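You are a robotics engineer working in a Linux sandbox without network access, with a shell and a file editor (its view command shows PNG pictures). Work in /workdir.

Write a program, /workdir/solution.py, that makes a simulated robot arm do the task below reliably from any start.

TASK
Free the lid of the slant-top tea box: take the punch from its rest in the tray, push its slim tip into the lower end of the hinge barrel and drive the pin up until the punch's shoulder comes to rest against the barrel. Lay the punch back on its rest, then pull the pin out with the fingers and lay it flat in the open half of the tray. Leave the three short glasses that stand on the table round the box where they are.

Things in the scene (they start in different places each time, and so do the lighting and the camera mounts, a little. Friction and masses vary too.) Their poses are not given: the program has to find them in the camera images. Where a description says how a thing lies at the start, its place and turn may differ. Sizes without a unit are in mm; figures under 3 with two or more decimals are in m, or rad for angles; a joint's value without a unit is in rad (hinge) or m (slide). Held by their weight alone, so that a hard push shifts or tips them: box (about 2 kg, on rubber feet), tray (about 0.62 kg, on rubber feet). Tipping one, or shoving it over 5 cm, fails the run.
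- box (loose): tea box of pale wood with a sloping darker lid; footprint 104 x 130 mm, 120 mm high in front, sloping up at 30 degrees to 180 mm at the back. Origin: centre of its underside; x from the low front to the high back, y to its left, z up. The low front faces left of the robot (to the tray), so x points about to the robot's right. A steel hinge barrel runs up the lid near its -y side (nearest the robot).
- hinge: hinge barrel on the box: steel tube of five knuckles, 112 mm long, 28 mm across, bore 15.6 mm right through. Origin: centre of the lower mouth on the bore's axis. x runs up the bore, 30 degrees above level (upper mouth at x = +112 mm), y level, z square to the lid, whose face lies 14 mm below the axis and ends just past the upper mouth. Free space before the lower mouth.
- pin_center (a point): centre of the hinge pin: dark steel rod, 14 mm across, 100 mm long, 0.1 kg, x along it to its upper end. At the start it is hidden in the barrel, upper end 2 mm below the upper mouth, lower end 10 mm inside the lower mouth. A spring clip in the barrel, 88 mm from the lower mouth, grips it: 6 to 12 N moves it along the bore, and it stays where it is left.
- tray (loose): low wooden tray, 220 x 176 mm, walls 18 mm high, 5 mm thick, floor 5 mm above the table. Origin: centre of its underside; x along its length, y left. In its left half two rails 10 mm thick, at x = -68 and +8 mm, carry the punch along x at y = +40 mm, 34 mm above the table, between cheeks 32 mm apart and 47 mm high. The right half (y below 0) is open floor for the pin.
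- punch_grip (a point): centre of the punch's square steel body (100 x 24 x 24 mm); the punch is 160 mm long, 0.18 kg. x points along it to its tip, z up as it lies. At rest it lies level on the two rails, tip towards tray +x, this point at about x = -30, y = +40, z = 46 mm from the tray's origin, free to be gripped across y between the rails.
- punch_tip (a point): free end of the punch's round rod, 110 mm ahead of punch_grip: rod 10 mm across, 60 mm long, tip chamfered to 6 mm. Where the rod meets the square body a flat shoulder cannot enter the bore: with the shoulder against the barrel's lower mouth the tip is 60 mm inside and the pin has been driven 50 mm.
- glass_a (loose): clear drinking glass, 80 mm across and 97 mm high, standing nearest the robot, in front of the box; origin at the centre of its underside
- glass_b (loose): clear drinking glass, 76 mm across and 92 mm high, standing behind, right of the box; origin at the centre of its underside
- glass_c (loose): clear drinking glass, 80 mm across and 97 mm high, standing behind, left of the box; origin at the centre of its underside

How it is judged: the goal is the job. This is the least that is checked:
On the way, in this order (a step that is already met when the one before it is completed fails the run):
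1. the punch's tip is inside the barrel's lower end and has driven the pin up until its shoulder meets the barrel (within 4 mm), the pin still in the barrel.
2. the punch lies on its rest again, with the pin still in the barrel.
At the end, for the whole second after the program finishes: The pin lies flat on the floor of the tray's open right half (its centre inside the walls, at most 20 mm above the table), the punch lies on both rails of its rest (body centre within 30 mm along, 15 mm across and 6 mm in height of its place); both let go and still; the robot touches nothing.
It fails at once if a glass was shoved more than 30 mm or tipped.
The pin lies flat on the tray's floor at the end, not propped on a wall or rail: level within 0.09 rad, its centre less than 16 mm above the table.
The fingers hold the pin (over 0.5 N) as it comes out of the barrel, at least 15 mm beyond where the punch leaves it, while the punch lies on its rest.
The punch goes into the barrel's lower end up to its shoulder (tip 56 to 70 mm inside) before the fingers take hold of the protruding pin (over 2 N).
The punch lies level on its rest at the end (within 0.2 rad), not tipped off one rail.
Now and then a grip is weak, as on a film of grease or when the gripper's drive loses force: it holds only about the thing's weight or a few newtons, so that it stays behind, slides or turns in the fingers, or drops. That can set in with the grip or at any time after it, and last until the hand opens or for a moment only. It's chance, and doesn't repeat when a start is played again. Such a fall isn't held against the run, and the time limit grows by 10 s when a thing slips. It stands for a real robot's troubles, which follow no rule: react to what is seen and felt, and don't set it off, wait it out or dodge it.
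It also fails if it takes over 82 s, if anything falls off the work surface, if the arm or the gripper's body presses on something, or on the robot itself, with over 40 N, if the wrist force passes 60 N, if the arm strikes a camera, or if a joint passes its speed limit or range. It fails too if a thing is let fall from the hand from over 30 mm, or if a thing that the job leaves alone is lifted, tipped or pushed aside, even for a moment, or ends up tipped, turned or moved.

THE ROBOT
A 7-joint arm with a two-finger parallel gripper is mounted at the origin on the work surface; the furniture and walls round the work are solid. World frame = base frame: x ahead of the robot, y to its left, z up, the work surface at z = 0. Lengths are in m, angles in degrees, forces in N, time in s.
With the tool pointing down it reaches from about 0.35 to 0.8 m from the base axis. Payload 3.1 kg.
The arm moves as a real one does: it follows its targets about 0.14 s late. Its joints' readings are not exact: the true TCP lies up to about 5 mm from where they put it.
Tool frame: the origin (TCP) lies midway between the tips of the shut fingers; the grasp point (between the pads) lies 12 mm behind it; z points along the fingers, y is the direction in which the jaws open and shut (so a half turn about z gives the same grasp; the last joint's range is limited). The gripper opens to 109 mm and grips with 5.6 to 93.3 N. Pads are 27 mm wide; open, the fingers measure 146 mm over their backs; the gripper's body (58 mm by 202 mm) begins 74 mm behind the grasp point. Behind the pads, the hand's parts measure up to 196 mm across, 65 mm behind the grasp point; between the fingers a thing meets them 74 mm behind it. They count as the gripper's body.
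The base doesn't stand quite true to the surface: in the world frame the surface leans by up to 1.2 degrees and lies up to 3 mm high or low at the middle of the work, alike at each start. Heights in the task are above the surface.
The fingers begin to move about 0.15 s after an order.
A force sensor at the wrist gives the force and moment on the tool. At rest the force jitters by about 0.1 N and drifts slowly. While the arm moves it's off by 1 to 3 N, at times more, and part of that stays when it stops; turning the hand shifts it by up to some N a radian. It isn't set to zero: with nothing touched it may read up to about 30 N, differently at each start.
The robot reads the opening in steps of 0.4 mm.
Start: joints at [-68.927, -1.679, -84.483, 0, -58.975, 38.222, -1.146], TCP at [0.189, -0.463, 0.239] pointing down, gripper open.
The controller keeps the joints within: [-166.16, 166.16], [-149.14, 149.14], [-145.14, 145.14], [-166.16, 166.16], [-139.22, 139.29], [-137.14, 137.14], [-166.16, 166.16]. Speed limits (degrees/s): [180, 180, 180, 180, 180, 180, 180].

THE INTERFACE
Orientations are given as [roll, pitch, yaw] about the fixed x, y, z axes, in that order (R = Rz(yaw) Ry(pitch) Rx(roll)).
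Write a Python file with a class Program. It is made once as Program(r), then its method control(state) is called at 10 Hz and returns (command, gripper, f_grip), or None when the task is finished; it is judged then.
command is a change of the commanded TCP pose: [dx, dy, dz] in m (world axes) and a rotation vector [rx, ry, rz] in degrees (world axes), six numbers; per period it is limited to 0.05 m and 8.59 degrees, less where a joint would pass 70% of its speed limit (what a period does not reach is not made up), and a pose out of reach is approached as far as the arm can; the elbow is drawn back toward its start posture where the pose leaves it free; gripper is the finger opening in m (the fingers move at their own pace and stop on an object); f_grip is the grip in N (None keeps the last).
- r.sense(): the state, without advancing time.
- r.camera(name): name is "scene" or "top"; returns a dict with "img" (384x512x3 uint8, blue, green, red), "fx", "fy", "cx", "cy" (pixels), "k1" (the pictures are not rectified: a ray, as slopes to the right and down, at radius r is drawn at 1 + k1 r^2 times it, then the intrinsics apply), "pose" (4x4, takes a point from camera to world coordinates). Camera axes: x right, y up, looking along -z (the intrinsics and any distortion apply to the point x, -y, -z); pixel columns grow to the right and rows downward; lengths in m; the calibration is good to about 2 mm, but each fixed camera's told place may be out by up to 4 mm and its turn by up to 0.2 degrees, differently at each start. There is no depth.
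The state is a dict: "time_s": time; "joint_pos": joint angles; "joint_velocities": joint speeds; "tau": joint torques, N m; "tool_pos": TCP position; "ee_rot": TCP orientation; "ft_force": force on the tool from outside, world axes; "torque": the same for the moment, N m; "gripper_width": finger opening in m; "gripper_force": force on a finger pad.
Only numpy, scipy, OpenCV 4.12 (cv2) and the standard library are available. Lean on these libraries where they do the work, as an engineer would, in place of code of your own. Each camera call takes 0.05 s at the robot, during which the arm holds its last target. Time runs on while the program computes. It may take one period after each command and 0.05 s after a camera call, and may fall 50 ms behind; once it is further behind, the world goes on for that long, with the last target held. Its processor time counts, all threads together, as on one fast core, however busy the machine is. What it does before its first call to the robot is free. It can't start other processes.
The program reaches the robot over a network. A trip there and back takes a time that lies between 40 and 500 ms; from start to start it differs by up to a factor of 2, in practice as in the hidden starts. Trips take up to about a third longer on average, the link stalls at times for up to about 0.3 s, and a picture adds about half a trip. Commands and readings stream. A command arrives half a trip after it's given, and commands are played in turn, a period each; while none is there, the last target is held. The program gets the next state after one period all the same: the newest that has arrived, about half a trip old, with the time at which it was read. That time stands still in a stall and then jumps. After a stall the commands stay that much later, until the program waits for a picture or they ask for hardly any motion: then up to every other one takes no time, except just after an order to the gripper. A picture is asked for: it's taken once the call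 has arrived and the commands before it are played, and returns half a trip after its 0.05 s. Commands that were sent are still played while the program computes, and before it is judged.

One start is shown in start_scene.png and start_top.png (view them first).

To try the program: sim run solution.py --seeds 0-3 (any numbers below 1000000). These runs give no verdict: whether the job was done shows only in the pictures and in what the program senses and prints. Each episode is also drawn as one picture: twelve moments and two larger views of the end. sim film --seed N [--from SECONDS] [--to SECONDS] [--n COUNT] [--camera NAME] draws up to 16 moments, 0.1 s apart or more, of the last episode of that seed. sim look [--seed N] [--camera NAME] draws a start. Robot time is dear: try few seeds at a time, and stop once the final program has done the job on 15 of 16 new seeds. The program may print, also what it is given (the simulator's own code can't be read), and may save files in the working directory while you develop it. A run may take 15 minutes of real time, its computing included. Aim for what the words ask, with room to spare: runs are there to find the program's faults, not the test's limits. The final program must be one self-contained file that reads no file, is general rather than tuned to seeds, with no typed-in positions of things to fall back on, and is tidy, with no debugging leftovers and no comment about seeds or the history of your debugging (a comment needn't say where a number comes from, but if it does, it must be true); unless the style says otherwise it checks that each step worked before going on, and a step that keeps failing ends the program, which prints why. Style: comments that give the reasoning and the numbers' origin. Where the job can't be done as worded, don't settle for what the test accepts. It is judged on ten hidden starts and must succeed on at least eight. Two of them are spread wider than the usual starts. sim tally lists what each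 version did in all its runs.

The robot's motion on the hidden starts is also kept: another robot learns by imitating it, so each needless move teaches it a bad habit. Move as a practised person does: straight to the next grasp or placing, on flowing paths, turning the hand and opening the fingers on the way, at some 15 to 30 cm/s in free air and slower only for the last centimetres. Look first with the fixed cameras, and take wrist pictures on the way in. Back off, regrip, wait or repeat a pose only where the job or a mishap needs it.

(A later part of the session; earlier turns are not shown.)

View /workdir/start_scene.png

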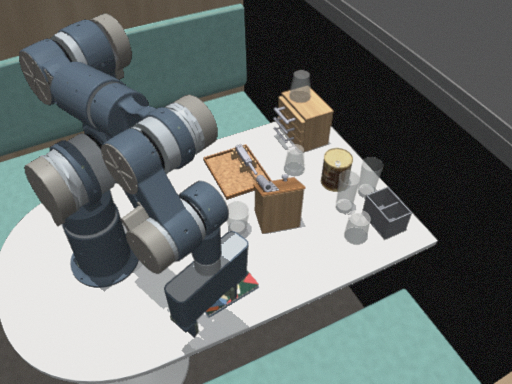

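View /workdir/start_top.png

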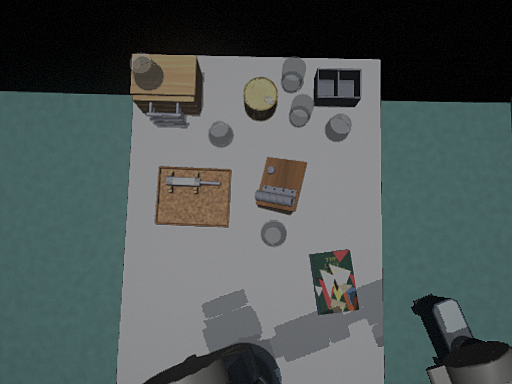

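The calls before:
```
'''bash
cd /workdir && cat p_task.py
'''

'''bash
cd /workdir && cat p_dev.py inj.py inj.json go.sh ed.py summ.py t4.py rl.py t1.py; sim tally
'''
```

```text


# ------------------------------------------------------------------ motion

class Failed(Exception):
    """The job cannot go on."""


class Mishap(Exception):
    """A step went wrong in a way that a fresh look and another try may mend."""


START = (0.189, -0.463, 0.239)       # the commanded start; the arm sags 12 mm from it until it first moves
TOOL_TO_HAND = frame(pitch=np.pi)
FREE, NEAR, CLOSE, CREEP = 0.27, 0.13, 0.045, 0.012       # m/s: in free air down to the last millimetres
TURN = 60 * DEG                                           # per s; the joints stay under half their limit
FIRM, EASY, LIGHT = 60.0, 15.0, 6.0                       # grip, N


def raised(pose, height):
    return frame(z=height) @ pose


class Arm:
    """Turns wanted hand poses into commands. Its moves are generators that yield one command a period.

    Poses are given as the cameras see them; `error` is the seen pose of the hand less the reported one.
    """

    def __init__(self, state):
        self.state = state
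        self.forces = [state["ft_force"]]
        self.target = frame(*START, yaw=coordinates(self.reported(state))[3])
        self.pace = np.zeros(6)      # change of the target's coordinates in the last period
        self.error = np.zeros(6)
        self.opening, self.squeeze = state["gripper_width"], FIRM
        self.held_width = None       # the opening while something is held
        self.doubt = False           # whether the held thing may have moved in the fingers

    @staticmethod
    def reported(state):
        return frame(*state["tool_pos"], *np.radians(state["ee_rot"])[::-1]) @ TOOL_TO_HAND

    def update(self, state):
        self.state = state
        self.forces = self.forces[-29:] + [np.array(state["ft_force"])]

    def pose(self):
        return nudged(self.reported(self.state), self.error)

    def aim(self):
        return nudged(self.target, self.error)

    def force(self, samples):
        return np.mean(self.forces[-samples:], 0)

    def weak(self):
        """Whether the drive has lost force, or the fingers have slid onto a thinner part."""
        return (self.state["gripper_force"] < 0.88 * self.squeeze
                or self.state["gripper_width"] < (self.held_width or 0) - 3 * MM)

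    def send(self, pose=None):
        """One period towards the pose (None: stay), watching over what the fingers hold."""
        goal = self.target if pose is None else nudged(pose, -self.error)
        turn = Rotation.from_matrix(goal[:3, :3] @ self.target[:3, :3].T).as_rotvec(degrees=True)
        command = np.r_[goal[:3, 3] - self.target[:3, 3], turn]
        self.pace, self.target = coordinates(goal) - coordinates(self.target), goal
        yield command, self.opening, self.squeeze
        if self.held_width:
            self.doubt |= self.weak()
            if self.state["gripper_width"] < 5 * MM:
                self.held_width = None
                raise Mishap("the fingers lost their hold")

    def wait(self, periods):
        for _ in range(periods):
            yield from self.send()

    def path(self, legs, blend):
        """Poses, a period apart, along (pose, speed) legs.

        Smoothing the timed polyline over `blend` periods rounds its corners and eases start and
        stop. Yaw is never wrapped, which keeps the last joint within its range.
        """
        points = np.array([coordinates(pose) for pose in [self.aim()] + [pose for pose, _ in legs]])
        points[0] += self.pace * (blend - 1) / 2         # a hand under way carries on without a jerk
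        steps = np.diff(points, axis=0)
        spans = np.maximum(norm(steps[:, :3], axis=1) / [speed for _, speed in legs],
                           norm(steps[:, 3:], axis=1) / TURN)
        times = np.r_[0, np.cumsum(spans + 1e-6)]
        count = int(np.ceil(times[-1] / PERIOD))
        ticks = np.arange(2 - blend, count + blend)
        samples = interp1d(times, points, axis=0)(np.clip(ticks / count, 0, 1) * times[-1])
        samples += np.minimum(ticks, 0)[:, None] * self.pace
        window = np.hanning(blend + 2)[1:-1, None]
        return [frame(*row) for row in convolve(samples, window / window.sum(), "valid", "direct")]

    def move(self, *legs, blend=6, limit=20.0, watch=None):
        """Follows the legs, calling watch() each period. Backs off if the force rises by `limit`."""
        zero = np.median(self.forces, 0)         # over 3 s, so that a brief contact before does not count
        for pose in self.path(legs, blend):
            yield from self.send(pose)
            if watch:
                watch()
            if norm(self.force(1) - zero) > limit:
                yield from self.back_off()
                raise Mishap("the hand met something")

    def back_off(self):
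        """Takes back the lead that the target has over the hand, at once, and rises a little."""
        blocked = self.pose()
        for pose in np.linspace(coordinates(self.aim()), coordinates(blocked), 4)[1:]:
            yield from self.send(frame(*pose))
        yield from self.send()
        for pose in self.path([(raised(blocked, 30 * MM), NEAR)], 3):
            yield from self.send(pose)
        self.doubt = True

    def grasp(self, width):
        """Shuts the fingers on a thing of this width."""
        self.opening, self.squeeze = 0.0, FIRM
        limp = 0
        for _ in range(20):
            yield from self.send()
            gap = self.state["gripper_width"]
            limp += gap < width + 2 * MM
            if not self.weak() or limp > 4:          # a sound grip builds up within a period
                break
        if not width - 3 * MM < gap < 1.45 * width:          # a square is 1.41 times wider askew
            raise Mishap("the fingers missed")
        if self.weak():
            raise Mishap("the grip is weak")
        self.held_width, self.doubt = gap, False

    def release(self, opening):
        clear = self.state["gripper_width"] + 6 * MM
        self.held_width, self.opening = None, opening
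        for _ in range(20):
            yield from self.send()
            if self.state["gripper_width"] > min(clear, opening - 2 * MM):
                return
        raise Failed("the fingers do not open")


class Give:
    """Keeps a rod off the wall of the bore: a force across it is answered by a step aside.

    A step is smaller than the play in the bore, and the next waits out the 0.4 s between command
    and felt effect, so it cannot ring.
    """

    def __init__(self, size):
        self.size, self.offset, self.pause = size, np.zeros(3), 0

    def feel(self, force):
        across = force * [0, 1, 1]
        self.pause -= 1
        if self.pause <= 0 and norm(across) > 2.2:       # moving alone gives up to about 1.5 N
            self.offset += self.size * across / norm(across)
            self.pause = 4


def hand_points(opening):
    """Points over the hand's fingers, slides, body and wrist, for checking its clearance."""
    w = opening / MM / 2
    fingers = grid([-14, 0, 14], [-w - 18, -w - 9, -w, w, w + 9, w + 18], [0, 12, 25, 45, 70])
    slides = grid([-22, 22], [-w - 46, w + 46], [77])
    body = grid([-29, 0, 29], np.linspace(-101, 101, 11), [86, 130, 196])
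    return np.vstack([fingers, slides, body]) * MM


# --------------------------------------------------------------------- job

# What differs between the two things that are handled. `balance` is where along x the weight acts
# (the punch's rod moves it 6 mm forward), `depths` are the wanted distances from fingertips to axis.
Thing = namedtuple("Thing", "name parts cue width opening balance offsets depths")
THE_PUNCH = Thing("punch", PUNCH, steel_cue, 24 * MM, 50 * MM, 6, (0, -8, 8, -20, 20, -35), (20, 14, 9, 6))
THE_PIN = Thing("pin", PIN, pin_cue, 14 * MM, 34 * MM, 0, (0, -12, 12, -24, 24, -36, 36), (7, 4.5))

TIP = frame(110 * MM)                        # in the punch's frame
PIN_START, PIN_DRIVEN = 10 * MM, 60 * MM     # depth of the pin's lower end in the bore
PAST = 2.3 * MM                              # aimed past the shoulder's contact; rocks the box under 1 degree
HOVER = (-26 * MM, 20 * MM)                  # the tip before and above the mouth, clear in both pictures
ROCK_LEVER = 0.169                           # from the bore's line to the box's rear edge
PIN_BED = frame(-8 * MM, -38 * MM, 12 * MM)  # the pin in the tray: the open fingers clear wall and rails
PARK = frame(0.38, 0.34, 0.25, -90 * DEG)    # from here the arm hides nothing from either camera
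TRIES = 6


class Program:
    def __init__(self, robot):
        self.robot = robot
        self.arm = Arm(robot.sense())
        self.first = {}              # the first view from each camera
        self.box = self.tray = None
        self.glasses = []            # looked for only if something has fallen
        self.punch = self.pin = None     # poses while they lie loose
        self.driven = False          # whether the shoulder has met the barrel
        self.pin_at = PIN_START      # None once the pin is out of the barrel
        self.grip = None             # pose of the held thing in the hand frame
        self.taken = None            # reported hand pose at the last grasp
        self.steps = self.job()

    def control(self, state):
        self.arm.update(state)
        try:
            return next(self.steps, None)
        except Failed as why:
            print("Giving up:", why)
            return None

    def job(self):
        self.look_over_table()
        yield from self.persist("driving the pin and laying the punch back", self.punch_round)
        yield from self.persist("bringing the pin to the tray", self.pin_round)
        print("Done at %.1f s." % self.arm.state["time_s"])

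    def persist(self, what, one_round):
        for _ in range(TRIES):
            if (yield from one_round()):
                return
        raise Failed("%s failed %d times" % (what, TRIES))

    def note(self, text):
        print("%.1f s: %s" % (self.arm.state["time_s"], text))

    # ---- looking

    def look(self, *names):
        views = []
        for name in names or ("top", "scene"):
            shot = self.robot.camera(name)
            state = self.robot.sense()
            self.arm.update(state)
            views.append(View(name, shot, Arm.reported(state), state["gripper_width"], self.first.get(name)))
        return views

    def in_the_way(self, view):
        return [Body(BOX, self.box), hand_body(view, self.arm.error)]

    def look_over_table(self):
        views = self.look()
        (self.box, self.tray, self.punch), fits = survey(views)
        for name, fit in zip(("box", "tray", "punch"), fits):
            if fit < 0.5:            # good fits reach 0.8 or more, wrong ones stay under 0.1
                raise Failed("the %s is not to be seen" % name)
        self.first = {view.name: view for view in views}
        # The hand in these pictures shows most of the cameras' shared error, so the first grasp is
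        # centred. In practice runs the error at the work was 1.8 and 0.5 mm more than seen here.
        error, fit = locate_hand(views, np.zeros(6), 3 * MM, [])
        if fit > 0.5:
            self.arm.error[:2] = error[:2] + [1.8 * MM, 0.5 * MM]
        print("SURVEY", np.round(fits, 2) * 100, self.arm.error[:3] * 1000, round(fit, 2))

    def check_hand(self, views):
        error, fit = locate_hand(views, self.arm.error * [1, 1, 0, 0, 0, 0], 2 * MM, [Body(BOX, self.box)])
        print("HAND", error[:3] * 1000, round(fit, 2))
        if fit > 0.5:
            self.arm.error = error

    def check_grip(self, views, thing, turns):
        """Looks how the thing sits in the fingers; true if it has slipped."""
        # The rod's own shadow was seen to win up to 8 pixels of outline for a wrong pose.
        seen = locate_held(views, self.arm.error, thing.parts, thing.cue, self.grip, turns,
                           9 if self.arm.doubt else 13, [Body(BOX, self.box)])
        slipped, self.grip = seen is not self.grip, seen
        if slipped:
            self.note("the %s has slipped in the fingers" % thing.name)
        return slipped

    def see_lying(self, views, thing, place, reach):
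        """The thing's pose if it lies level near the place, or None."""
        pose, score = locate_lying(views, thing.parts, thing.cue, place, reach, self.in_the_way(views[-1]))
        return pose if score > 18 * len(views) else None      # seen whole, it scores 24 or more in a view

    def search_table(self, thing, place, reach):
        """Clears the view and finds a thing that is not where it should be."""
        yield from self.arm.move(*self.route(PARK))
        yield from self.arm.wait(2)
        views = self.look()
        self.box, self.tray, _ = relocate(views, self.arm.error, self.box, self.tray)
        if not self.glasses:
            self.glasses = locate_glasses(list(self.first.values()), [Body(BOX, self.box), Body(TRAY, self.tray)])
        if thing is THE_PIN and self.pin_at:
            self.pin_at = pin_depth(views[0], self.box)
            if self.pin_at:
                return None
        pose = self.see_lying(views, thing, self.tray @ place, reach)
        if pose is None:
            pose, score = locate_fallen(views, thing.parts, thing.cue, thing.width / 2, self.in_the_way(views[-1]))
            if score < 22:
                raise Failed("the fallen %s is not to be seen" % thing.name)
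        return pose

    # ---- getting about

    def route(self, goal):
        """Legs to a point above the goal, higher than the glasses and over the box where it is near."""
        start, end = coordinates(self.arm.aim()), coordinates(goal)
        if norm(end[:2] - start[:2]) < 25 * MM and abs(end[3] - start[3]) < 15 * DEG:
            return [(frame(*end[:2], max(start[2], end[2]), *end[3:]), NEAR)]
        lifted = start.copy()
        lifted[2], end[2] = max(start[2], 0.125), max(end[2], 0.125)
        line = np.linspace(lifted, end, 41)
        over_box = line[norm(line[:, :2] - self.box[:2, 3], axis=1) < 0.2]        # box 85 + punch 110 mm
        over_box[:, 2] = np.maximum(over_box[:, 2], 0.25)        # the driven pin ends 0.225 m up
        return [(frame(*point), FREE) for point in (lifted, *over_box[:1], *over_box[-1:], end)]

    def plan_grasp(self, thing, pose):
        """The best hand pose for picking the thing up: deep, at its balance point and clear of the rest."""
        solids = [(part, self.box) for part in BOX] + [(part, self.tray) for part in TRAY_SOLIDS]
        solids += [(GLASS_ROOM, glass) for glass in self.glasses]
        if thing is THE_PIN:
            solids += [(part, self.punch) for part in PUNCH]
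        points = hand_points(thing.opening)
        yaw_now, bearing = coordinates(self.arm.aim())[3], np.arctan2(pose[1, 3], pose[0, 3])
        options = []
        for flip, offset, tilt, depth in product((0, np.pi), thing.offsets, (0, -15, 15, -30, 30), thing.depths):
            hand = pose @ frame((thing.balance + offset) * MM) @ frame(yaw=flip, pitch=tilt * DEG) @ frame(z=-depth * MM)
< truncated lines 320-376 >
...       if fresh and not self.driven:
                legs = yield from self.drive()
            else:
                legs = self.route(self.holding(self.tray @ REST))
            yield from self.lay_punch(legs)
        except Mishap as why:
            self.note(why)
            if arm.held_width:
                return False
            yield from arm.release(THE_PUNCH.opening)
        self.punch = self.see_lying(self.look("scene"), THE_PUNCH, self.tray @ REST, reach)
        if self.punch is None:
            self.punch = yield from self.search_table(THE_PUNCH, REST, reach)
        return self.driven and self.punch_rests()

    def punch_rests(self):
        x, y, z, yaw, pitch, _ = abs(coordinates(inv(self.tray @ REST) @ self.punch))
        # The body lies on both rails while it is less than 17 mm off along them.
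        return x < 13 * MM and y < 7 * MM and z < 5 * MM and max(yaw, pitch) < 8 * DEG

    def tip_at(self, depth, y=0.0, z=0.0):
        # The rod has 2.8 mm of play, but the body clears the lid's lip by only 2 mm: aim 0.4 mm high.
        return self.holding(self.box @ HINGE @ frame(depth, y, z + 0.4 * MM) @ inv(TIP))

    def tip_depth(self):
        return (inv(self.box @ HINGE) @ self.arm.pose() @ self.grip @ TIP)[0, 3]

    def drive(self):
        """Lines the punch up by eye and pushes. Returns the legs that take it away from the barrel."""
        arm = self.arm
        if self.punch_rests():
            legs = [(raised(arm.aim(), 15 * MM), NEAR), (raised(arm.aim(), 65 * MM), FREE)]
        else:
            legs = self.route(self.holding(self.box @ frame(-0.21, HINGE[1, 3], 0.14)))
        yield from arm.move(*legs, (self.tip_at(HOVER[0], z=HOVER[1]), FREE))
        yield from arm.wait(2)
        views = self.look()
        self.check_hand(views)
        self.infer_grip(self.punch)
        before = self.grip
        if self.check_grip(views, THE_PUNCH, np.arange(-15, 46, 2.5)):
            arm.doubt = True
        x, _, _, _, pitch, _ = coordinates(inv(before) @ self.grip)
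        # Past these limits the fingers would come near the box, or hold little of the punch.
        if arm.weak() or abs(x) > 15 * MM or abs(pitch) > 15 * DEG or self.grip[2, 3] < 2 * MM:
            self.note("the grip is not good enough to push with")
            return []
        if self.grip is not before:
            yield from arm.move((self.tip_at(HOVER[0], z=HOVER[1]), NEAR), blend=3)
        give = Give(1.5 * MM)
        yield from self.push_home(give)
        return [(self.tip_at(-14 * MM, *give.offset[1:]), 0.09), (self.tip_at(-30 * MM, z=30 * MM), NEAR)]

    def push_home(self, give):
        """Pushes in strokes, with a look after each. One stroke does it unless something gives way."""
        arm, axis = self.arm, (self.box @ HINGE)[:3, 0]
        zero, pushes = arm.force(3), []
        depth, goal, may_miss = HOVER[0], PIN_DRIVEN + PAST, True
        for _ in range(5):
            depth, missed = yield from self.stroke(depth, goal, zero, give, pushes)
            if missed:
                self.note("the tip missed the bore")
                arm.doubt = True
                if not may_miss or arm.weak():
                    return
                # A slip too small to see is downward, and the bore takes the tip within 4.8 mm.
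                depth, may_miss, self.grip = -8 * MM, False, frame(z=-6.5 * MM) @ self.grip
                yield from arm.move((self.tip_at(depth, z=-6.5 * MM), 0.08), (self.tip_at(depth), CLOSE), blend=3)
                yield from arm.wait(1)
                continue
            yield from arm.wait(2)
            views = self.look()
            self.box, self.tray, rock = relocate(views, arm.error, self.box, self.tray)
            was_at, self.pin_at = self.pin_at, pin_depth(views[0], rocked(self.box, rock)) or self.pin_at
            rise = (zero - arm.force(2)) @ axis - np.median(pushes or [np.inf])
            print("PUSHED depth %.1f rock %.2f pin %.1f rise %.1f" % (depth * 1000, rock / DEG, self.pin_at * 1000, rise), give.offset * 1000)
            # The pin is read to about 1 mm. The shoulder shows as 1.1 to 2.3 N more than the sliding
            # pin took (measured), or by rocking the box, or in that the pin goes no further.
            nearly = PIN_DRIVEN - 2.4 * MM
            if self.pin_at > nearly and (rise > 0.7 or rock > 0.5 * DEG or was_at > nearly):
                self.driven = True
                return
            # The hand's travel that reached neither the pin nor the box's rocking was lost in the fingers.
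            touching = depth - rock * ROCK_LEVER
            lost = touching - self.pin_at
            if lost > 12 * MM or arm.weak() or self.pin_at < min(was_at + 2 * MM, nearly):
                self.note("the pin does not follow the hand")
                arm.doubt = True
                self.grip = self.grip @ frame(-max(lost, 0))
                return
            goal = touching + max(PIN_DRIVEN - self.pin_at, 1 * MM) + PAST
            if rock > 1 * DEG:
                # Rubbing has rocked the box: let it down, and go on a little higher.
                depth = touching - 4 * MM
                yield from arm.move((self.tip_at(depth, *give.offset[1:]), CLOSE), blend=3)
                yield from arm.wait(1)
                give.offset[2] += 1.2 * MM

    def stroke(self, depth, goal, zero, give, pushes):
        """Feeds the tip from depth to goal, by feel. Returns where it stopped and whether it missed.

        The pin slides at 2.5 to 4.5 N and the box rocks back at about 5 N (both measured), so the
        force tells little but where contact begins. It is collected in `pushes`; on the way in, an
        odd one ends the stroke early for a look.
        """
        arm, speed, felt = self.arm, 0.0, False
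        axes, entering = (self.box @ HINGE)[:3, :3], depth < 0
        while depth < goal - 1e-6:
            top_speed = 0.03 if depth < -8 * MM else 0.022 if depth < PIN_START + 2 * MM else 0.04
            speed = min(speed + 0.012, top_speed, max(CREEP, (goal - depth) / 0.3))
            depth = min(depth + speed * PERIOD, goal)
            lift = HOVER[1] * np.sin(np.pi / 2 * np.clip((depth + 8 * MM) / (HOVER[0] + 8 * MM), 0, 1)) ** 2
            yield from arm.send(self.tip_at(depth, give.offset[1], give.offset[2] + lift))
            force, reached = (arm.force(2) - zero) @ axes, self.tip_depth()
            print("   %.2f" % arm.state["time_s"], "%.1f" % (reached * 1000), (arm.force(1) - zero) @ axes, round(arm.state["gripper_force"]))
            if reached > 0:
                give.feel(force)
            if reached < 3 * MM and (-force[0] > 2.2 or norm(force) > 4):
                yield from arm.send()
                return depth, True
            if norm(force) > 15:
                break
            if not entering:
                continue
            if felt:
                pushes.append(-force[0])
                odd = len(pushes) >= 4 and not 1.8 < np.mean(pushes[-3:]) < 5.0
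                if (odd or arm.weak()) and goal - depth > 8 * MM:
                    break
            elif -force[0] > 1.5:
                # Feeling the pin far from where it is means that the punch has slid along the fingers.
                felt, off = True, reached - 1.5 * MM - self.pin_at
                if abs(off) > 4 * MM and arm.doubt:
                    goal += np.clip(off, -8 * MM, 8 * MM)
            elif reached > self.pin_at + 14 * MM:
                break
        return depth, False

    def lay_punch(self, legs):
        arm = self.arm

        def resting():
            # If the fingers sit far along the body, shift it so that they pass between the cheeks.
            along = inv(self.grip)[0, 3]
            return self.holding(self.tray @ REST @ frame(np.clip(along, -14 * MM, 14 * MM) - along))

        def ease():
            # A light grip lets a punch that sits askew settle on both rails, and caps the force.
            if arm.aim()[2, 3] - resting()[2, 3] < 30 * MM and norm(arm.aim()[:2, 3] - resting()[:2, 3]) < 10 * MM:
                arm.squeeze = LIGHT + 2

        legs = legs + [(raised(resting(), 60 * MM), FREE)]
        if arm.doubt:
            yield from arm.move(*legs)
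            yield from arm.wait(2)
            self.check_grip(self.look(), THE_PUNCH, np.arange(-40, 61, 2.5))
            legs = [(raised(resting(), 50 * MM), NEAR)]
        rest = resting()
        yield from arm.move(*legs, (raised(rest, 22 * MM), NEAR), (raised(rest, 4 * MM), CLOSE),
                            (raised(rest, 0.3 * MM), CREEP), limit=28.0, watch=ease)
        yield from arm.release(THE_PUNCH.opening)

    # ---- the pin

    def pin_round(self):
        arm, reach = self.arm, (40 * MM, 42 * MM, 24 * DEG)
        try:
            legs = []
            if not arm.held_width and self.pin_at:
                legs = yield from self.pull_pin()
            elif not arm.held_width:
                yield from self.take(THE_PIN, self.pin)
                legs = self.route(self.holding(self.tray @ PIN_BED))
            yield from self.lay_pin(legs)
        except Mishap as why:
            self.note(why)
            if arm.held_width:
                return False
            yield from arm.release(THE_PIN.opening)
            if self.pin_at and (yield from self.pin_stayed()):
                return False
            self.pin = None
        else:
            self.pin = yield from self.watch_pin(reach)
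        if self.pin is None:
            self.pin = yield from self.search_table(THE_PIN, PIN_BED, reach)
        return self.pin is not None and self.pin_in_bed()

    def pin_in_bed(self):
        ends = transform(inv(self.tray) @ self.pin, [[-0.05, 0, 0], [0.05, 0, 0]])
        x, y, z = ends.T
        return all(abs(x) < 105 * MM) and all(y > -83 * MM) and y.mean() < -4 * MM and all(z < 15 * MM)

    def watch_pin(self, reach):
        """The pin's pose in the tray once it has stopped rolling, or None if it is not there."""
        last = None
        for _ in range(20):
            pin = self.see_lying(self.look("scene"), THE_PIN, self.tray @ PIN_BED, reach)
            if pin is None or (last is not None and abs((inv(last) @ pin)[1, 3]) < 1.2 * MM):
                break
            last = pin
            yield from self.arm.wait(3)
        return pin

    def pin_stayed(self):
        """Draws the hand back over the barrel, out of the top camera's way, and looks for the pin in it."""
        hinge = self.box @ HINGE
        if coordinates(inv(hinge) @ self.arm.aim())[0] < 60 * MM:
            return False
        yield from self.arm.move((self.arm.aim() @ frame(z=50 * MM), NEAR), (hinge @ frame(60 * MM, 0, 60 * MM), FREE))
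        yield from self.arm.wait(2)
        self.pin_at = pin_depth(self.look("top")[0], self.box)
        return self.pin_at is not None

    def pull_pin(self):
        """Grasps the pin's end and draws it out along the bore. Returns the legs that clear the box."""
        arm, hinge = self.arm, self.box @ HINGE
        # As near the pin's middle as leaves 7 mm between pads and barrel. Out here the hand was
        # measured to sit 0.8 mm to the right of where it does before the mouth.
        hold = max(133 * MM, self.pin_at + 50 * MM)
        self.grip = frame(self.pin_at + 50 * MM - hold, 0, THE_PIN.depths[0] * MM)

        def at(travel, y=0.0, z=0.0):
            return hinge @ frame(hold + travel, y + 0.8 * MM, z - THE_PIN.depths[0] * MM)

        arm.opening = 40 * MM
        legs = [(at(0, z=45 * MM), FREE), (at(0, z=14 * MM), NEAR), (at(0), CLOSE)]
        if transform(inv(self.box), arm.aim()[:3, 3])[0] < -0.1:
            legs = [(raised(arm.aim(), 50 * MM), FREE), (hinge @ frame(20 * MM, 0, 65 * MM), FREE)] + legs
        yield from arm.move(*legs, limit=8.0)
        zero = arm.force(3)
        yield from arm.grasp(THE_PIN.width)

        # The clip lets go when the pin's end passes 88 mm and the barrel ends at 112 mm. If the clip
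        # is felt to hold on longer, the pin has slid in the fingers and needs that much more travel.
        give, speed, travel = Give(0.5 * MM), 0.0, 0.0
        goal = 112 * MM - self.pin_at
        while travel < goal:
            speed = min(speed + 0.015, 0.05)
            travel += speed * PERIOD
            yield from arm.send(at(travel, *give.offset[1:]))
            force, reached = (arm.force(2) - zero) @ hinge[:3, :3], (inv(at(0)) @ arm.pose())[0, 3]
            print("   %.2f" % arm.state["time_s"], "%.1f" % (reached * 1000), (arm.force(1) - zero) @ hinge[:3, :3], round(arm.state["gripper_force"]))
            give.feel(force)
            if -force[0] > 2.2:
                goal = max(goal, min(reached + 20 * MM, 145 * MM - self.pin_at))
            if norm(force) > 15:
                yield from arm.send()
                yield from arm.move((at(0), CLOSE), blend=3, limit=40.0)
                arm.held_width = None
                raise Mishap("the pin jams")
        if arm.doubt:
            travel = 145 * MM - self.pin_at          # out even if only its very end is still held
        aside = give.offset[1:]
        return [(at(travel + 22 * MM, *aside), 0.07), (at(travel + 22 * MM, z=60 * MM), FREE),
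                (hinge @ frame(0, 0, 75 * MM), FREE)]

    def lay_pin(self, legs):
        arm = self.arm
        bed = self.holding(self.tray @ PIN_BED @ frame(z=2.5 * MM))
        # High enough for the pin to hang straight down, as it may if the grip was weak.
        yield from arm.move(*legs, (raised(bed, 90 * MM), FREE))
        self.pin_at = None
        yield from arm.wait(1)
        level = self.grip
        self.check_grip(self.look("scene"), THE_PIN, np.arange(-95, 96, 5))
        ends = transform(bed @ self.grip, [[-0.05, 0, 0], [0.05, 0, 0]]) - transform(bed, level[:3, 3] * [0, 0, 1])
        low, self.grip = ends[ends[:, 2].argmin()], level
        legs = [(raised(bed, 20 * MM), 0.17)]
        if low[2] < -15 * MM:
            # One end hangs: stand it on the floor, then swing the hand down about it, so that the
            # pin turns back level in the eased fingers.
            length, outward = norm(low), np.sign(low @ self.tray[:3, 0]) if abs(low[2]) < 0.98 * norm(low) else -1
            angles = np.linspace(np.arcsin(-low[2] / length), 0.2, 5)
            arc = [frame(*(outward * length * (1 - np.cos(a)) * self.tray[:3, 0])) @ raised(bed, length * np.sin(a))
                   for a in angles]
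            legs = [(raised(arc[0], 10 * MM), NEAR)] + [(pose, CLOSE) for pose in arc]

        def ease():
            arm.squeeze = LIGHT if arm.aim()[2, 3] - bed[2, 3] < max(25 * MM, 10 * MM - low[2]) else EASY

        yield from arm.move(*legs, (raised(bed, 3 * MM), CLOSE), (bed, CREEP), limit=28.0, watch=ease)
        yield from arm.wait(1)
        yield from arm.release(28 * MM)
        yield from arm.move((bed @ frame(z=15 * MM), NEAR), (raised(bed, 80 * MM), FREE))
```

```text


import pickle, traceback, os, time as _time
_P = Program
class _Robot:
    def __init__(s, r, rec): s.r, s.rec = r, rec
    def sense(s): return s.r.sense()
    def camera(s, n):
        c = s.r.camera(n); s.rec['pics'].append(dict(name=n, shot=c, st=s.r.sense(), i=len(s.rec['log']), where=[f.name for f in traceback.extract_stack()[-4:-2]])); return c
class Program(_P):
    def __init__(s, r):
        s.rec = dict(pics=[], log=[]); s.saved = 0
        np.set_printoptions(precision=1, suppress=True, linewidth=160)
        _P.__init__(s, _Robot(r, s.rec))
    def save(s):
        key = '%.5f' % s.rec['pics'][0]['shot']['pose'][0][3]
        if not s.saved: print('key', key); s.f = open('/workdir/data/run_%s_%d.pkl' % (key, _time.time() % 1e6), 'wb'); s.np = 0
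        pickle.dump(dict(pics=s.rec['pics'][s.np:], log=s.rec['log'][s.saved:]), s.f); s.f.flush()
        s.saved = len(s.rec['log']); s.np = len(s.rec['pics'])
    def control(s, st):
        try: out = _P.control(s, st)
        except Exception: traceback.print_exc(); print(traceback.format_exc()); out = None
        g = s.steps; names = []
        while g is not None and getattr(g, 'gi_frame', None): names.append(g.gi_frame.f_code.co_name); g = g.gi_yieldfrom
        s.rec['log'].append(dict(st, target=s.arm.target.copy(), error=s.arm.error.copy(), opening=s.arm.opening, squeeze=s.arm.squeeze, where='.'.join(names[1:-1]), box=getattr(s,'box',None), tray=getattr(s,'tray',None)))
        s.save()
        return out


# development only: lets go of the held thing at a chosen moment
import json
_Q = Program
class Program(_Q):
    PLAN = json.load(open('/workdir/inj.json'))
    def control(s, st):
        out = _Q.control(s, st)
        if not hasattr(s, 'todo'):
            n = int(open('/workdir/inj.n').read()); s.todo = s.PLAN.get('%.3f' % s.rec['pics'][0]['shot']['pose'][0][3], s.PLAN['any']); s.cnt = 0; s.open = 0
        w = s.rec['log'][-1]['where']
        if s.todo and w.endswith(s.todo[0]):
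            s.cnt += 1
            if s.cnt >= s.todo[1]: s.open = s.todo[2]; print('INJECT', s.todo, st['time_s']); s.todo = None
        if s.open and out is not None:
            s.open -= 1; out = (out[0], (s.arm.held_width or .02) + .006, out[2])
        return out
{"any":["drive.move",12,3]}
cat p_vision.py p_task.py p_dev.py $2 > dev.py; sim run dev.py --seeds $1 > r.log; cat r.log >> all.log; grep -vE '^       [0-9]|printed:|GLASS|drawn|SURVEY' r.log
def ed(f,*pairs):
    s=open(f).read()
    for a,b in pairs:
        if isinstance(a,tuple):
            i=s.index(a[0]); j=s.index(a[1],i); s=s[:i]+b+s[j:]
        else:
            assert s.count(a)==1,(s.count(a),a); s=s.replace(a,b)
    open(f,'w').write(s)
from rl import *
import sys,re
np.set_printoptions(precision=1)
for key in sys.argv[1:] or re.findall(r'key (\S+)',open('r.log').read()):
    R=load(latest(key)); L=R['log']; print(key); i=0
    while i<len(L):
        j=i
        while j<len(L) and L[j]['where']==L[i]['where']: j+=1
        f=np.array([l['ft_force'] for l in L[i:j]])-L[0]['ft_force']; k=norm(f,axis=1).argmax(); p=np.array([l['tool_pos'] for l in L[max(i-1,0):j]])
        print('  %5.1f %4.1f'%(L[i]['time_s'],L[min(j,len(L)-1)]['time_s']-L[i]['time_s']),L[i]['where'].replace('persist.','').ljust(48),'F',f[k],'end',L[j-1]['tool_pos']*1000,'w %.1f'%(L[j-1]['gripper_width']*1000),'gf',round(min(l['gripper_force'] for l in L[i:j])),round(L[j-1]['gripper_force'])); i=j
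from rl import *
import sys
R=load(latest(sys.argv[1])); G=looks(R); f=views(G[0]); T,_=survey(f); first={v.name:v for v in f}; ims=[]
sel=[int(a) for a in sys.argv[2:]] or range(1,len(G))
for k in sel:
    g=G[k]; vs=views(g,first); e=R['log'][min(g[0]['i'],len(R['log'])-1)]['error']; print(k,g[0]['st']['time_s'],g[0]['where'])
    c=[draw(v,[],v.hand[:3,3]+[0,-.03,0],38,6) for v in vs]
    ims.append(np.vstack(c*2)[:912])
while len(ims)%4: ims.append(ims[0]*0)
cv2.imwrite('z.png',np.vstack([np.hstack(ims[i:i+4]) for i in range(0,len(ims),4)]))
from t1 import *
def load(f):
    R=dict(pics=[],log=[])
    with open(f,'rb') as h:
        while 1:
            try: d=pickle.load(h)
            except Exception: break
            R['pics']+=d['pics']; R['log']+=d['log']
    return R
def looks(R):
    G=[]
    for p in R['pics']:
        if G and G[-1][0]['i']==p['i'] and p['name'] not in [q['name'] for q in G[-1]]: G[-1].append(p)
        else: G.append([p])
    return G
def views(g,first=None): return [View(p['name'],p['shot'],hand(p['st']),p['st']['gripper_width'],first and first[p['name']]) for p in g]
def latest(key=''): return max(glob.glob('data/run_%s*'%key),key=lambda f:int(f.split('_')[-1][:-4]))
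from p_vision import *
import pickle,glob,time
np.set_printoptions(precision=2,suppress=True,linewidth=180)
_init=View.__init__
def _i(s,name,shot,*a): _init(s,name,shot,*a); s.raw=shot['img']
View.__init__=_i
def hand(st):
    T=frame(*st['tool_pos'],*(st['ee_rot'][::-1]*DEG)); return T@frame(pitch=np.pi)
def mk(p,first=(None,None)): return [View(n,p[n],hand(p['st']),p['st']['gripper_width'],f) for n,f in zip(('top','scene'),first)]
def draw(view,bodies,c,r=52,z=6,gamma=.7,img=None):
    u,w=view.project(np.array(c)).astype(int); u0,v0=max(u-r,0),max(w-r,0)
    im=view.raw[v0:v0+2*r,u0:u0+2*r]
    im=cv2.resize((255*(im/255)**gamma).astype(np.uint8),(2*r*z,2*r*z),interpolation=cv2.INTER_CUBIC)
    for b in bodies:
        for p in b.parts:
            P,q,n=view.outline(p,b.pose,1.2)
            ok=view.nearest(q-.2*n,bodies)[0]==p
            for a in q[ok]: cv2.circle(im,tuple(np.round((a-[u0,v0]+.5)*z-.5).astype(int)),1,{'wood':(0,255,0),'steel':(0,0,255),'hand':(255,255,0)}.get(p.material,(255,0,255)),-1)
    return im
if __name__=='__main__':
  for f in sorted(glob.glob('data/cap_*.pkl')):
    d=pickle.load(open(f,'rb')); t=time.process_time(); vs=mk(d); T,fit=survey(vs)
    print('%.2f'%(time.process_time()-t),np.array(fit),*[coordinates(a)[:4]*[1000,1000,1000,57.3] for a in T])
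  for f in sorted(glob.glob('data/exp2*')):
    L,P=pickle.load(open(f,'rb')); first=mk(P[0]); T,fit=survey(first)
    for k in(4,5,6,8):
        t=time.process_time();vs=mk(P[k],first); e,fit=locate_hand(vs,np.array([0,.003,-.006,0,0,0]),.004,[Body(BOX,T[0])]); print(k,e*np.r_[[1000]*3,[57.3]*3],fit,time.process_time()-t)
version 1, cap.py: 3 runs, on seeds 0-2; peak wrist force 1 N, highest fall 0 mm, largest shift of a thing to be left alone 0 mm
version 2, cap.py: 13 runs, on seeds 3-15; peak wrist force 1 N, highest fall 0 mm, largest shift of a thing to be left alone 0 mm
version 3, exp1.py: 1 runs, on seeds 0; peak wrist force 43 N, highest fall 0 mm, largest shift of a thing to be left alone 0 mm
version 4, exp2.py: 3 runs, on seeds 0-2; peak wrist force 61 N, highest fall 0 mm, largest shift of a thing to be left alone 0 mm
version 5, dev.py: 4 runs, on seeds 3-6; peak wrist force 38 N, highest fall 2 mm, largest shift of a thing to be left alone 0 mm
version 6, dev.py: 3 runs, on seeds 7-9; peak wrist force 24 N, highest fall 1 mm, largest shift of a thing to be left alone 0 mm
version 7, dev.py: 6 runs, on seeds 10-15; peak wrist force 14 N, highest fall 1 mm, largest shift of a thing to be left alone 0 mm
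version 8, dev.py: 8 runs, on seeds 16-23; peak wrist force 23 N, highest fall 2 mm, largest shift of a thing to be left alone 0 mm
version 9, dev.py: 1 runs, on seeds 24; peak wrist force 15 N, highest fall 57 mm, largest shift of a thing to be left alone 0 mm
The program as it stands hasn't run.
```

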